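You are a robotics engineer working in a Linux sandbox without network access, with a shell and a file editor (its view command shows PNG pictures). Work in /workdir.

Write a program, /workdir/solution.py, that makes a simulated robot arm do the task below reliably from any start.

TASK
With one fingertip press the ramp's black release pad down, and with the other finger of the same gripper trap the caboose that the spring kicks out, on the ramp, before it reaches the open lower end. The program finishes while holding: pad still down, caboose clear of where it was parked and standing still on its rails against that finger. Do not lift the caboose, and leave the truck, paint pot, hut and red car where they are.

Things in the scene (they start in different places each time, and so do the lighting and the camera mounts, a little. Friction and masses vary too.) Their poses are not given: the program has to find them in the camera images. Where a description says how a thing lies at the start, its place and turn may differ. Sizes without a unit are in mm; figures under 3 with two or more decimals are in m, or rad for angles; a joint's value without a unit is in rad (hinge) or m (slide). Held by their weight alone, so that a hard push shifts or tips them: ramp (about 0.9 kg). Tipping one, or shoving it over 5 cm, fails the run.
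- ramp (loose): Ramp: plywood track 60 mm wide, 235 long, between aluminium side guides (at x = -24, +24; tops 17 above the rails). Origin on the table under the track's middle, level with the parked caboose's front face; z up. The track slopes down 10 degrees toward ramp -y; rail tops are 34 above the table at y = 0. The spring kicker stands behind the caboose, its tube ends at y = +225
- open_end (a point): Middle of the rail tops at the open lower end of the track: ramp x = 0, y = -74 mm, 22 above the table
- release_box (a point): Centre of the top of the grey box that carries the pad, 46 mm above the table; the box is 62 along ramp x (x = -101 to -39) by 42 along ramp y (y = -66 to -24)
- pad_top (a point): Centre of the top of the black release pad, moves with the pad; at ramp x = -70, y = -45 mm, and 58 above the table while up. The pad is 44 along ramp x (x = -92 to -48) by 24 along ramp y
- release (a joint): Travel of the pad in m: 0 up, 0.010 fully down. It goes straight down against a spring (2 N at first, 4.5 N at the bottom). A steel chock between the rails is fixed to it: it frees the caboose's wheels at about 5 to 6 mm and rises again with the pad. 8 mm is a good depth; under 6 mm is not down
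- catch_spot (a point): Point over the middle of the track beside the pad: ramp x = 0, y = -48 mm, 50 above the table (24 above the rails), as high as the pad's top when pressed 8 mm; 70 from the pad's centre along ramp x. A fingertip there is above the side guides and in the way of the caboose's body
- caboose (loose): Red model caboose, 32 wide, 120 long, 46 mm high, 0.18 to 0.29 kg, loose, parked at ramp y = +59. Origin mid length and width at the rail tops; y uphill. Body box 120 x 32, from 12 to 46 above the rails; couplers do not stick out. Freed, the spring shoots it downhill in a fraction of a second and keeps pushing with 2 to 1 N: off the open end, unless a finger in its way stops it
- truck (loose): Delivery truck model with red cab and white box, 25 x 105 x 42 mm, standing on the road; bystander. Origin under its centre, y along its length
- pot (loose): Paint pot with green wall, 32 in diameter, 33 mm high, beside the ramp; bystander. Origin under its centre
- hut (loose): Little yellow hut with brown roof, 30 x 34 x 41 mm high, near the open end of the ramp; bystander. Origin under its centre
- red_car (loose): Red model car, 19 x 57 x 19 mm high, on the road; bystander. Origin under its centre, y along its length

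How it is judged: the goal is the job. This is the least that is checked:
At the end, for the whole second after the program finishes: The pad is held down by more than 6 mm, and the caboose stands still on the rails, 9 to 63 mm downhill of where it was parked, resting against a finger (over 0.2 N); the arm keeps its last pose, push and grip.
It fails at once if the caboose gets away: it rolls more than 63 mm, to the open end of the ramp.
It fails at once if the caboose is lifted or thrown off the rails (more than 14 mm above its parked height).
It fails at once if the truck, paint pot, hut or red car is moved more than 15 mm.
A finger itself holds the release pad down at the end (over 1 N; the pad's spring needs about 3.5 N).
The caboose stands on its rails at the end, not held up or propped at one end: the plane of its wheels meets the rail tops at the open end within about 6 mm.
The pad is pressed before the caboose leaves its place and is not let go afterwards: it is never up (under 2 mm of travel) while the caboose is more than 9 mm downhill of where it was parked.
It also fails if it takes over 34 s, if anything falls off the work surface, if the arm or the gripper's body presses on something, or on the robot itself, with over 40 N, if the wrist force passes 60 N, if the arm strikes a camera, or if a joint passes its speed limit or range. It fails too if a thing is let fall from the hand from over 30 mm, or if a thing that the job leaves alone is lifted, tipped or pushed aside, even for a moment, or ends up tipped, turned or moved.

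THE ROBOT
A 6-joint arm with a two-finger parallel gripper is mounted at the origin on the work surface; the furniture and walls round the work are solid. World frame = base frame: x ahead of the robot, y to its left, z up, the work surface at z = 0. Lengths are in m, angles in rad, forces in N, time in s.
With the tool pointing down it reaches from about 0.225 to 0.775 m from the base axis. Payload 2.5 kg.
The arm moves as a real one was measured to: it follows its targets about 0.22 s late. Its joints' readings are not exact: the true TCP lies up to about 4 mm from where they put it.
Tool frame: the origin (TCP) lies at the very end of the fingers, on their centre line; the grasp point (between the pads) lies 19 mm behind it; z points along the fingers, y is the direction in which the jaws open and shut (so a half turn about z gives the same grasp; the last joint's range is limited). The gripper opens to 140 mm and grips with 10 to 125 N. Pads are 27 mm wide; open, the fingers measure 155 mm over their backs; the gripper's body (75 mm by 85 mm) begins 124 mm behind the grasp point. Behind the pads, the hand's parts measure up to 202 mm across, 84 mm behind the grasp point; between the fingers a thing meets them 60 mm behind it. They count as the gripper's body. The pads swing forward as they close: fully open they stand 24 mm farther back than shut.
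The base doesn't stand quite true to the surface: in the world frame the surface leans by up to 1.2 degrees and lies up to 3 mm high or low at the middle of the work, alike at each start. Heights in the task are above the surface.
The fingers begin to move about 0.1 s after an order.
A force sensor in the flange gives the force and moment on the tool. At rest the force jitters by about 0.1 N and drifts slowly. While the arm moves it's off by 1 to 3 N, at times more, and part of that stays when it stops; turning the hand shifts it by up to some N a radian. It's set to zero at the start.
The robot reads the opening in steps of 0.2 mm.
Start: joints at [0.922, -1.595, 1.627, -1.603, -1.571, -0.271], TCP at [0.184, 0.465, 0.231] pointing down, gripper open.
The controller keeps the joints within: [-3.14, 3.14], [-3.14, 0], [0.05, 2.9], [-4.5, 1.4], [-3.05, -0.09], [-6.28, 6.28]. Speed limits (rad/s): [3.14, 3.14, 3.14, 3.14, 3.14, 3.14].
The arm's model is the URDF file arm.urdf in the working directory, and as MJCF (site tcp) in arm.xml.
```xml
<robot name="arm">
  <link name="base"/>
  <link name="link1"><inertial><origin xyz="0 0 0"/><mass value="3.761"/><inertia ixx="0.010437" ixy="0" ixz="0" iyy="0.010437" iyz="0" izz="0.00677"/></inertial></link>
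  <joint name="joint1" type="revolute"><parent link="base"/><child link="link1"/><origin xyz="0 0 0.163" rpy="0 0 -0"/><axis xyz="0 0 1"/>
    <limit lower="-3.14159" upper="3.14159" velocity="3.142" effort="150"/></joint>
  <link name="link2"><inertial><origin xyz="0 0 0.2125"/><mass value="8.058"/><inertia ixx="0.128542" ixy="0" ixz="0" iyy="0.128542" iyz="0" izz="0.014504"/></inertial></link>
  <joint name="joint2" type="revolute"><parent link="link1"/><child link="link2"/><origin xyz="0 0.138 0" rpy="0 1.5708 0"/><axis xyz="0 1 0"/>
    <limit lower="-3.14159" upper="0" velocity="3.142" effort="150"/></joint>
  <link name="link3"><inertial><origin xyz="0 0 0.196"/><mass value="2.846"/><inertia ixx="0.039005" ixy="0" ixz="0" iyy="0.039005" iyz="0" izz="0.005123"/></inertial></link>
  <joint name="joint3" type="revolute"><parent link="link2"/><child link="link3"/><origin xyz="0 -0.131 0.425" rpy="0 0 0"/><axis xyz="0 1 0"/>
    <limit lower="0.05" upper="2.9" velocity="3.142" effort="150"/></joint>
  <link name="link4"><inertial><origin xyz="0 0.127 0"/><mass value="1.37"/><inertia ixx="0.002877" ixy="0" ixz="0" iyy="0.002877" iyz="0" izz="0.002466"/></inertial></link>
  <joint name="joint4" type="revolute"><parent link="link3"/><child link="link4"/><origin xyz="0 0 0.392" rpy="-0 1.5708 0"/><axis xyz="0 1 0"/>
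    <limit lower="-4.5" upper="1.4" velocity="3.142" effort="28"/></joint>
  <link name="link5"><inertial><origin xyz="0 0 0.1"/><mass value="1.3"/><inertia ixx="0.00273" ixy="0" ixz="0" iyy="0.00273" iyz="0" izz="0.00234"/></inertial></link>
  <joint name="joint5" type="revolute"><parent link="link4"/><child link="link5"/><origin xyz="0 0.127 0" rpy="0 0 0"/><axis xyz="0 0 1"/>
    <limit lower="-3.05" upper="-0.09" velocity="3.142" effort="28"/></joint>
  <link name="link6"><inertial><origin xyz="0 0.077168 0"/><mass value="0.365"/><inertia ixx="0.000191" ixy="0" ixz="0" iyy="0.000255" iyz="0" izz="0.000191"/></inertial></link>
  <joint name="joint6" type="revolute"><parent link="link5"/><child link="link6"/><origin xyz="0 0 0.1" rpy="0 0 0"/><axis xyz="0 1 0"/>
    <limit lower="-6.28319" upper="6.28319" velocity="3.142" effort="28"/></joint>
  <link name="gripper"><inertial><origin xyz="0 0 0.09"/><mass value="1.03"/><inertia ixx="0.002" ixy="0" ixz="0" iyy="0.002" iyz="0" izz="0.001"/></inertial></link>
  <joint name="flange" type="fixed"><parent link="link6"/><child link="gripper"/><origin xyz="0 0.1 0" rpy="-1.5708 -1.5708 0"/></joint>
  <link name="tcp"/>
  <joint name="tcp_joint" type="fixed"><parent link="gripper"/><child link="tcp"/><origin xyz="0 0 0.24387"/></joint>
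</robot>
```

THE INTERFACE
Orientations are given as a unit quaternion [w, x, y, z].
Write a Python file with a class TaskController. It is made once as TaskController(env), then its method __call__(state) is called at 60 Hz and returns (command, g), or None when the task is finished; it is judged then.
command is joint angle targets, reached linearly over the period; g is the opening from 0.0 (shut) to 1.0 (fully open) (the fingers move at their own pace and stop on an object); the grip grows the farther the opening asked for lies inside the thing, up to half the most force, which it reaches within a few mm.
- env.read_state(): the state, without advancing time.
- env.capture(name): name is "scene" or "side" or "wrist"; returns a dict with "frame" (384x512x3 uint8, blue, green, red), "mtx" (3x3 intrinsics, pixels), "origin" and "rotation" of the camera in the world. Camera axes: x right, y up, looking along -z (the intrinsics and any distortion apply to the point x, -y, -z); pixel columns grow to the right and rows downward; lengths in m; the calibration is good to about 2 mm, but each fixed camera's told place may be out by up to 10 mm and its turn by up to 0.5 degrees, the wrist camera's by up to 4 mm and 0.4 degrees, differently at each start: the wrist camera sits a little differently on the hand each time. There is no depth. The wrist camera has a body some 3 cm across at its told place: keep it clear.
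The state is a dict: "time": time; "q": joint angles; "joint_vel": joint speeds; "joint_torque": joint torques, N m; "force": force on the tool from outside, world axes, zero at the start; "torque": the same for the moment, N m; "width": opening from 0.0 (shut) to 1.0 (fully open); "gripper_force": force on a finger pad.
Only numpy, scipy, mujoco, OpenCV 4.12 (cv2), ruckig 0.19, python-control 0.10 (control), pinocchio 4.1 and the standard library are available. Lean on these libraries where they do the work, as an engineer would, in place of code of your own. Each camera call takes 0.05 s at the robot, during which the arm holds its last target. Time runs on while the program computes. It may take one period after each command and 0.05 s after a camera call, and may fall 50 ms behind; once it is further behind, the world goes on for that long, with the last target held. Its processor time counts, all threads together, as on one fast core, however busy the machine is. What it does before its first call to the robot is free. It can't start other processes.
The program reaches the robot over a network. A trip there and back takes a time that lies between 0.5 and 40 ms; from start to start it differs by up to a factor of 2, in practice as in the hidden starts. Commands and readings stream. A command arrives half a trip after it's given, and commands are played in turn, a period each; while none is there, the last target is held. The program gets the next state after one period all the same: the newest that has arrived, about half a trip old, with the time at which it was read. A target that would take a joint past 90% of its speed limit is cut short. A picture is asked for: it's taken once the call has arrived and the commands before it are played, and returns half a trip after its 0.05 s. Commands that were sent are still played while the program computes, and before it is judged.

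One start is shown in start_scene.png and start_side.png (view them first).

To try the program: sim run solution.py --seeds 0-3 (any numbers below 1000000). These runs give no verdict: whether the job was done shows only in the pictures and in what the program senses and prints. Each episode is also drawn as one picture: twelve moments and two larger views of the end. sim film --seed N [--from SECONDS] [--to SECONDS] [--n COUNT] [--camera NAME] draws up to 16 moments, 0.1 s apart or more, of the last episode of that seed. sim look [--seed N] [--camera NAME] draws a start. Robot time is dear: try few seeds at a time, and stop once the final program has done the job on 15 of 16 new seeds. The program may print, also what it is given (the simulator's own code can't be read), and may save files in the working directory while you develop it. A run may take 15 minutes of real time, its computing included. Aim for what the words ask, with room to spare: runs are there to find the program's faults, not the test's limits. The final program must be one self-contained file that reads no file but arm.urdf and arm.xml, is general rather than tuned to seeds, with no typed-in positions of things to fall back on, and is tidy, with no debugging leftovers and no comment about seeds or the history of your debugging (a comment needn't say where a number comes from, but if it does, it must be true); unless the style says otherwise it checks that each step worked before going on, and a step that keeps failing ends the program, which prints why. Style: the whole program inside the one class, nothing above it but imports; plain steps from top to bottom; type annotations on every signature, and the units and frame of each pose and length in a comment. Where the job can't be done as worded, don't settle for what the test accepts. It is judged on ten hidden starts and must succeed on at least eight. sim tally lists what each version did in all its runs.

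View /workdir/start_scene.png

View /workdir/start_side.png

```bash
cd /workdir; ls -la; cat arm.xml; sim --help; sim run --help; sim look --help; sim film --help; nproc
```

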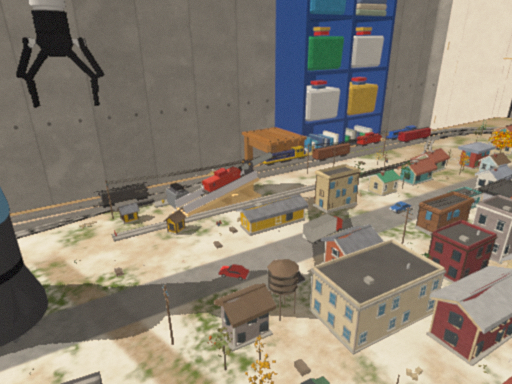

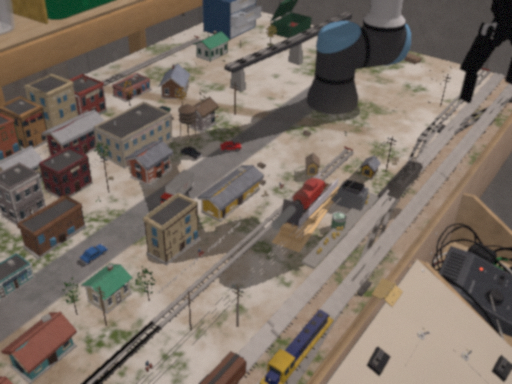

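```text
total 652
drwxr-xr-x  3 agent agent   4096 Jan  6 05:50 .
drwxr-xr-x 23 root  root    4096 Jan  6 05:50 ..
-rw-r--r--  1 agent agent   2854 Jan  1  1970 arm.urdf
-rw-r--r--  1 agent agent   1910 Jan  1  1970 arm.xml
drwxr-xr-x  2 agent agent   4096 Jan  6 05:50 pics
-rw-r--r--  1 agent agent 329574 Jan  1  1970 start_scene.png
-rw-r--r--  1 agent agent 314087 Jan  1  1970 start_side.png
<mujoco model="arm">
  <compiler angle="radian" eulerseq="XYZ"/>
  <worldbody>
    <body name="link1" pos="0 0 0.163" euler="0 0 -0">
      <joint name="joint1" axis="0 0 1" range="-3.14159 3.14159" armature="2.92"/>
      <inertial pos="0 0 0" mass="3.761" fullinertia="0.010437 0.010437 0.00677 0 0 0"/>
      <body name="link2" pos="0 0.138 0" euler="0 1.5708 0">
        <joint name="joint2" axis="0 1 0" range="-3.14159 0" armature="2.93"/>
        <inertial pos="0 0 0.2125" mass="8.058" fullinertia="0.128542 0.128542 0.014504 0 0 0"/>
        <body name="link3" pos="0 -0.131 0.425" euler="0 0 0">
          <joint name="joint3" axis="0 1 0" range="0.05 2.9" armature="2.59"/>
          <inertial pos="0 0 0.196" mass="2.846" fullinertia="0.039005 0.039005 0.005123 0 0 0"/>
          <body name="link4" pos="0 0 0.392" euler="-0 1.5708 0">
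            <joint name="joint4" axis="0 1 0" range="-4.5 1.4" armature="0.304"/>
            <inertial pos="0 0.127 0" mass="1.37" fullinertia="0.002877 0.002877 0.002466 0 0 0"/>
            <body name="link5" pos="0 0.127 0" euler="0 0 0">
              <joint name="joint5" axis="0 0 1" range="-3.05 -0.09" armature="0.299"/>
              <inertial pos="0 0 0.1" mass="1.3" fullinertia="0.00273 0.00273 0.00234 0 0 0"/>
              <body name="link6" pos="0 0 0.1" euler="0 0 0">
                <joint name="joint6" axis="0 1 0" range="-6.28319 6.28319" armature="0.292"/>
                <inertial pos="0 0.077168 0" mass="0.365" fullinertia="0.000191 0.000255 0.000191 0 0 0"/>
                <body name="gripper" pos="0 0.1 0" euler="-1.5708 -1.5708 0">
                  <inertial pos="0 0 0.090" mass="1.03" diaginertia="0.002 0.002 0.001"/>
                  <site name="tcp" pos="0 0 0.24387"/>
                </body>
              </body>
            </body>
          </body>
        </body>
      </body>
    </body>
  </worldbody>
</mujoco>usage: sim [-h] {run,look,film,tally} ...

positional arguments:
  {run,look,film,tally}

options:
  -h, --help            show this help message and exit
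usage: sim run [-h] [--seeds SEEDS] [--film] program

positional arguments:
  program

options:
  -h, --help     show this help message and exit
  --seeds SEEDS
  --film
usage: sim look [-h] [--seed SEED] [--camera CAMERA]

options:
  -h, --help       show this help message and exit
  --seed SEED
  --camera CAMERA
usage: sim film [-h] [--seed SEED] [--from START] [--to STOP] [--n N]
                [--camera CAMERA]

options:
  -h, --help       show this help message and exit
  --seed SEED
  --from START
  --to STOP
  --n N
  --camera CAMERA
4
```

```bash
cd /workdir; for s in 0 1 2 3; do sim look --seed $s; done; sim look --seed 0 --camera wrist; ls pics; which python python3; python3 -c "import cv2,mujoco,matplotlib;print(1)"
```

```text
picture: /workdir/pics/look_1.png
picture: /workdir/pics/look_2.png
picture: /workdir/pics/look_3.png
picture: /workdir/pics/look_4.png
picture: /workdir/pics/look_5.png
look_1.png
look_2.png
look_3.png
look_4.png
look_5.png
/bin/python
/bin/python3
1
```

View /workdir/pics/look_1.png

View /workdir/pics/look_2.png

View /workdir/pics/look_3.png

View /workdir/pics/look_4.png

View /workdir/pics/look_5.png

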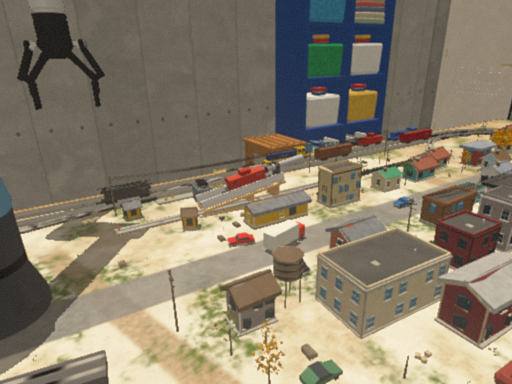

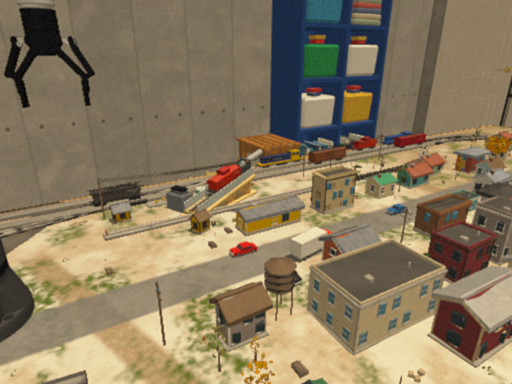

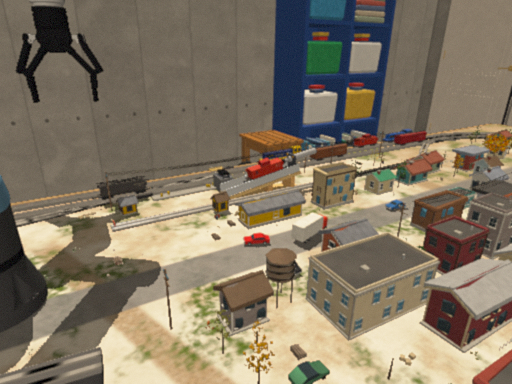

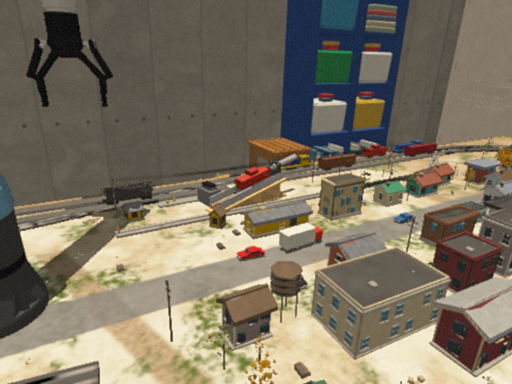

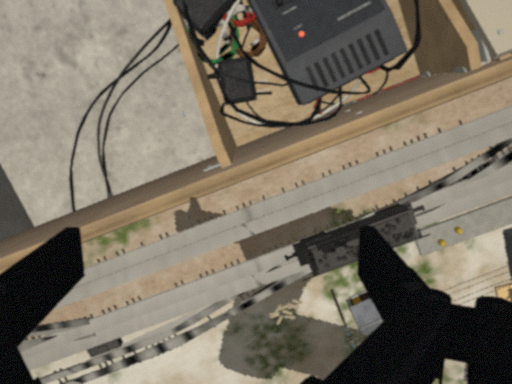

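```bash
cd /workdir; mkdir -p dev; cat > dev/probe0.py <<'E'
import numpy as np, pickle, mujoco
class TaskController:
    def __init__(s, env):
        s.env=env
    def __call__(s, st):
        m=mujoco.MjModel.from_xml_path('arm.xml'); d=mujoco.MjData(m)
        d.qpos[:]=st['q']; mujoco.mj_kinematics(m,d)
        R=d.site_xmat[0].reshape(3,3); p=d.site_xpos[0]
        np.set_printoptions(precision=4,suppress=True)
        print(st, p, R)
        out={}
        for n in ('scene','side','wrist'):
            c=s.env.capture(n); out[n]=c
            print(n,{k:v for k,v in c.items() if k!='frame'})
        print(R.T@(c['origin']-p))
        pickle.dump((st,out),open('dev/p0.pkl','wb'))
        return None
E
sim run dev/probe0.py --seeds 0; ls dev pics
```

```text
seed 0: ran (1.52 s)
  peaks (forces smoothed over 0.04 s; joint_speed as a share of its limit): {'wrist_N': 0.03, 'joint_speed': 0.0}
  printed:
    {'time': 0.0, 'q': array([ 0.9217, -1.5945,  1.6272, -1.6035, -1.5708, -0.2714]), 'joint_vel': array([ 0.0016, -0.0008, -0.0029, -0.0011, -0.0025, -0.0005]), 'joint_torque': array([ -0.1799, -22.3738, -23.7136,  -2.6707,  -0.0124,   0.0099]), 'force': array([0., 0., 0.]), 'torque': array([-0.0001, -0.0012,  0.0007]), 'gripper_force': 0.0, 'width': 0.9998857142857142} [0.1844 0.4647 0.2312] [[ 0.3688  0.9295 -0.    ]
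     [ 0.9295 -0.3688 -0.    ]
     [-0.0001 -0.     -1.    ]]
    scene {'mtx': array([[353.3183,   0.    , 250.5856],
           [  0.    , 353.3183, 194.5968],
           [  0.    ,   0.    ,   1.    ]]), 'origin': array([ 0.1301, -0.6015,  0.3772]), 'rotation': array([ 0.796 ,  0.5463, -0.1312, -0.2253])}
    side {'mtx': array([[585.8126,   0.    , 245.5919],
           [  0.    , 585.8126, 179.5782],
           [  0.    ,   0.    ,   1.    ]]), 'origin': array([1.4138, 0.7061, 0.8015]), 'rotation': array([0.411 , 0.2162, 0.4183, 0.7806])}
    wrist {'mtx': array([[415.3872,   0.    , 258.9059],
           [  0.    , 415.3872, 189.5371],
           [  0.    ,   0.    ,   1.    ]]), 'origin': array([0.2314, 0.5276, 0.4558]), 'rotation': array([ 0.9757, -0.1133,  0.022 , -0.1864])}
    [ 0.0757  0.0205 -0.2246]
1 run
dev:
p0.pkl
probe0.py

pics:
look_1.png
look_2.png
look_3.png
look_4.png
look_5.png
```

```bash
cd /workdir; cat > dev/a.py <<'E'
import pickle,numpy as np,cv2
from scipy.spatial.transform import Rotation as Ro
np.set_printoptions(precision=4,suppress=True)
st,o=pickle.load(open('dev/p0.pkl','rb'))
def ray(c,u,v):
    R=Ro.from_quat(c['rotation'],scalar_first=True).as_matrix()
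    x=np.linalg.solve(c['mtx'],[u,v,1]); return R@(x*[1,-1,-1])
c=o['scene']
for uv in [(245,177),(222,178),(265,167),(203,184),(190,217),(242,240),(337,170),(275,142)]:
    r=ray(c,*uv); print(uv,c['origin']+r*(0.075-c['origin'][2])/r[2])
Rt=np.array([[ 0.3688,0.9295,0],[0.9295,-0.3688,0],[0,0,-1]])
print(Rt.T@Ro.from_quat(o['wrist']['rotation'],scalar_first=True).as_matrix())
a=cv2.resize(o['scene']['frame'][120:260,150:350],None,fx=4,fy=4,interpolation=cv2.INTER_CUBIC)
b=cv2.resize(o['side']['frame'][130:270,220:420],None,fx=4,fy=4,interpolation=cv2.INTER_CUBIC)
cv2.imwrite('dev/v.png',np.vstack([a,b]))
E
python dev/a.py
```

View /workdir/dev/v.png

```text
(245, 177) [0.5547 0.1814 0.075 ]
(222, 178) [0.501  0.2107 0.075 ]
(265, 167) [0.645  0.2248 0.075 ]
(203, 184) [0.4407 0.1971 0.075 ]
(190, 217) [0.3405 0.0282 0.075 ]
(242, 240) [ 0.3822 -0.115   0.075 ]
(337, 170) [0.7878 0.0827 0.075 ]
(275, 142) [0.8395 0.4635 0.075 ]
[[ 0.0001  0.9733  0.2293]
 [ 1.     -0.0003  0.0006]
 [ 0.0006  0.2293 -0.9734]]
```

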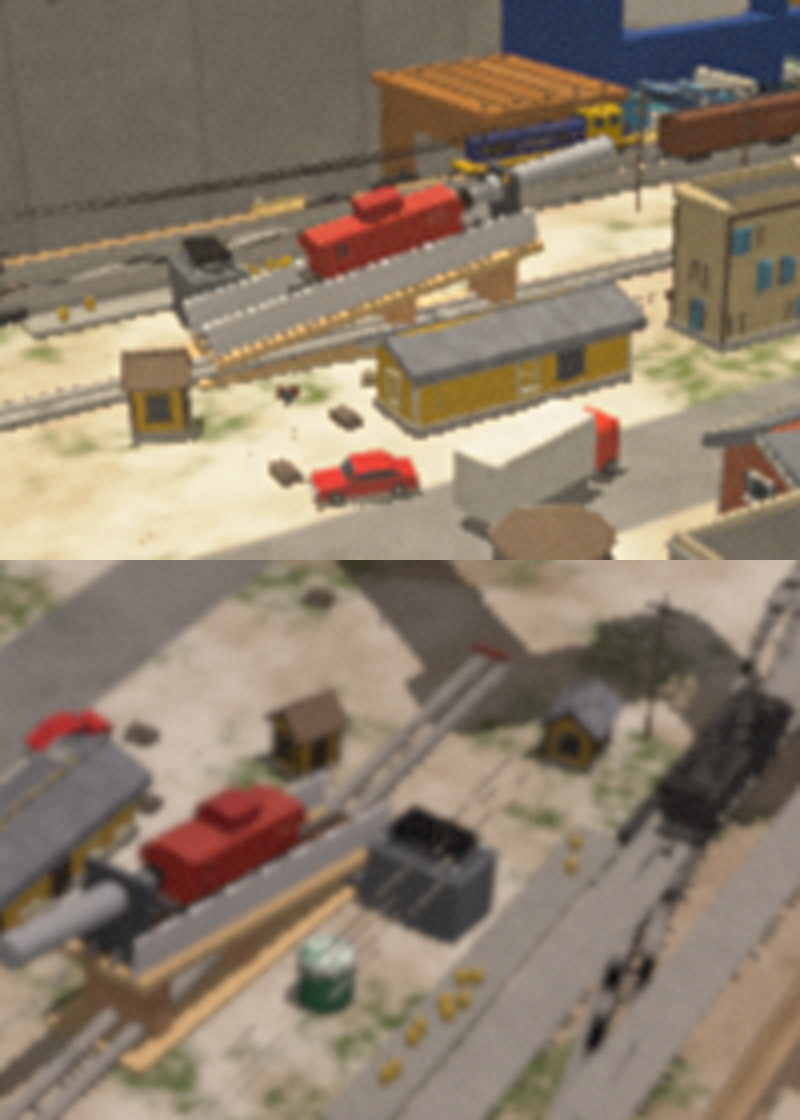

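```bash
cd /workdir; cat > dev/probe1.py <<'E'
import numpy as np, pickle, mujoco, time
from scipy.spatial.transform import Rotation as Ro
class TaskController:
    def __init__(s, env):
        s.env=env; s.m=mujoco.MjModel.from_xml_path('arm.xml'); s.d=mujoco.MjData(s.m); s.gen=s.run(); s.log=[]; s.g=1.
    def fk(s,q):
        s.d.qpos[:]=q; mujoco.mj_kinematics(s.m,s.d); mujoco.mj_comPos(s.m,s.d)
        return s.d.site_xpos[0].copy(), s.d.site_xmat[0].reshape(3,3).copy()
    def ik(s,p,R,q):
        q=q.copy(); J=np.zeros((6,6))
        for i in range(50):
            pp,RR=s.fk(q); e=np.r_[p-pp,Ro.from_matrix(R@RR.T).as_rotvec()]
            mujoco.mj_jacSite(s.m,s.d,J[:3],J[3:],0); dq=np.linalg.solve(J,e); q+=dq*min(1,.3/abs(dq).max())
            if abs(e).max()<1e-6:break
        return q
    def go(s,p,yaw,T):
        c,sn=np.cos(yaw),np.sin(yaw); R=np.array([[c,sn,0],[sn,-c,0],[0,0,-1]])
        q0=s.q; q1=s.ik(np.array(p),R,q0); n=int(T*60)
        for i in range(1,n+1):
            t=i/n; s.q=q0+(q1-q0)*(10*t**3-15*t**4+6*t**5); yield
        for i in range(36): yield
    def snap(s,names=('wrist',)):
        for n in names: s.shots.append((n,s.st,s.env.capture(n)))
    def run(s):
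        s.q=s.st['q'].copy(); s.shots=[]
        s.snap(('scene','side'))
        yield from s.go([.48,.17,.23],0,2); s.snap()
        s.g=.45
        yield from s.go([.48,.17,.14],0,1); s.snap()
        pickle.dump((s.shots,s.log),open('dev/p1_%d.pkl'%(abs(s.shots[0][2]['origin'][0])*1e6),'wb'))
        print(abs(s.shots[0][2]['origin'][0])*1e6)
    def __call__(s, st):
        s.st=st; s.log.append(st)
        try: next(s.gen)
        except StopIteration: return None
        return s.q,s.g
E
sim run dev/probe1.py --seeds 0-5; cat > dev/b.py <<'E'
import pickle,glob,cv2,numpy as np
ims=[]
for f in sorted(glob.glob('dev/p1_*.pkl')):
    sh,_=pickle.load(open(f,'rb')); ims.append([c['frame'] for n,_,c in sh if n=='wrist']); print(f, sh[-1][2]['mtx'].ravel(),sh[-1][1]['width'])
cv2.imwrite('dev/v.png',np.vstack([np.hstack(ims[i]+ims[i+1]) for i in (0,2,4)]))
E
python dev/b.py
```

View /workdir/dev/v.png

```text
seed 0: ran (5.8 s)
  peaks (forces smoothed over 0.04 s; joint_speed as a share of its limit): {'wrist_N': 0.82, 'joint_speed': 0.25}
  printed:
    130139.59283512257
seed 1: ran (5.77 s)
  peaks (forces smoothed over 0.04 s; joint_speed as a share of its limit): {'wrist_N': 0.82, 'joint_speed': 0.25}
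  printed:
    148032.0440300982
seed 2: ran (5.8 s)
  peaks (forces smoothed over 0.04 s; joint_speed as a share of its limit): {'wrist_N': 0.82, 'joint_speed': 0.25}
  printed:
    124226.42807343965
seed 3: ran (5.77 s)
  peaks (forces smoothed over 0.04 s; joint_speed as a share of its limit): {'wrist_N': 0.82, 'joint_speed': 0.25}
  printed:
    135113.4392741558
seed 4: ran (5.83 s)
  peaks (forces smoothed over 0.04 s; joint_speed as a share of its limit): {'wrist_N': 0.82, 'joint_speed': 0.25}
  printed:
    141281.60859484374
seed 5: ran (5.77 s)
  peaks (forces smoothed over 0.04 s; joint_speed as a share of its limit): {'wrist_N': 0.82, 'joint_speed': 0.25}
  printed:
    138947.65568338975
seed 0 drawn, picture: /workdir/pics/film_7_0.png
seed 1 drawn, picture: /workdir/pics/film_7_1.png
seed 2 drawn, picture: /workdir/pics/film_7_2.png
seed 3 drawn, picture: /workdir/pics/film_7_3.png
seed 4 drawn, picture: /workdir/pics/film_7_4.png
seed 5 drawn, picture: /workdir/pics/film_7_5.png
6 run
dev/p1_124226.pkl [415.3871834    0.         258.90588464   0.         415.3871834
 189.53707429   0.           0.           1.        ] 0.4501714285714285
dev/p1_130139.pkl [415.3871834    0.         258.90588464   0.         415.3871834
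 189.53707429   0.           0.           1.        ] 0.4501714285714285
dev/p1_135113.pkl [415.3871834    0.         258.90588464   0.         415.3871834
 189.53707429   0.           0.           1.        ] 0.4501714285714285
dev/p1_138947.pkl [415.3871834    0.         258.90588464   0.         415.3871834
 189.53707429   0.           0.           1.        ] 0.4501714285714285
dev/p1_141281.pkl [415.3871834    0.         258.90588464   0.         415.3871834
 189.53707429   0.           0.           1.        ] 0.4501714285714285
dev/p1_148032.pkl [415.3871834    0.         258.90588464   0.         415.3871834
 189.53707429   0.           0.           1.        ] 0.4501714285714285
```

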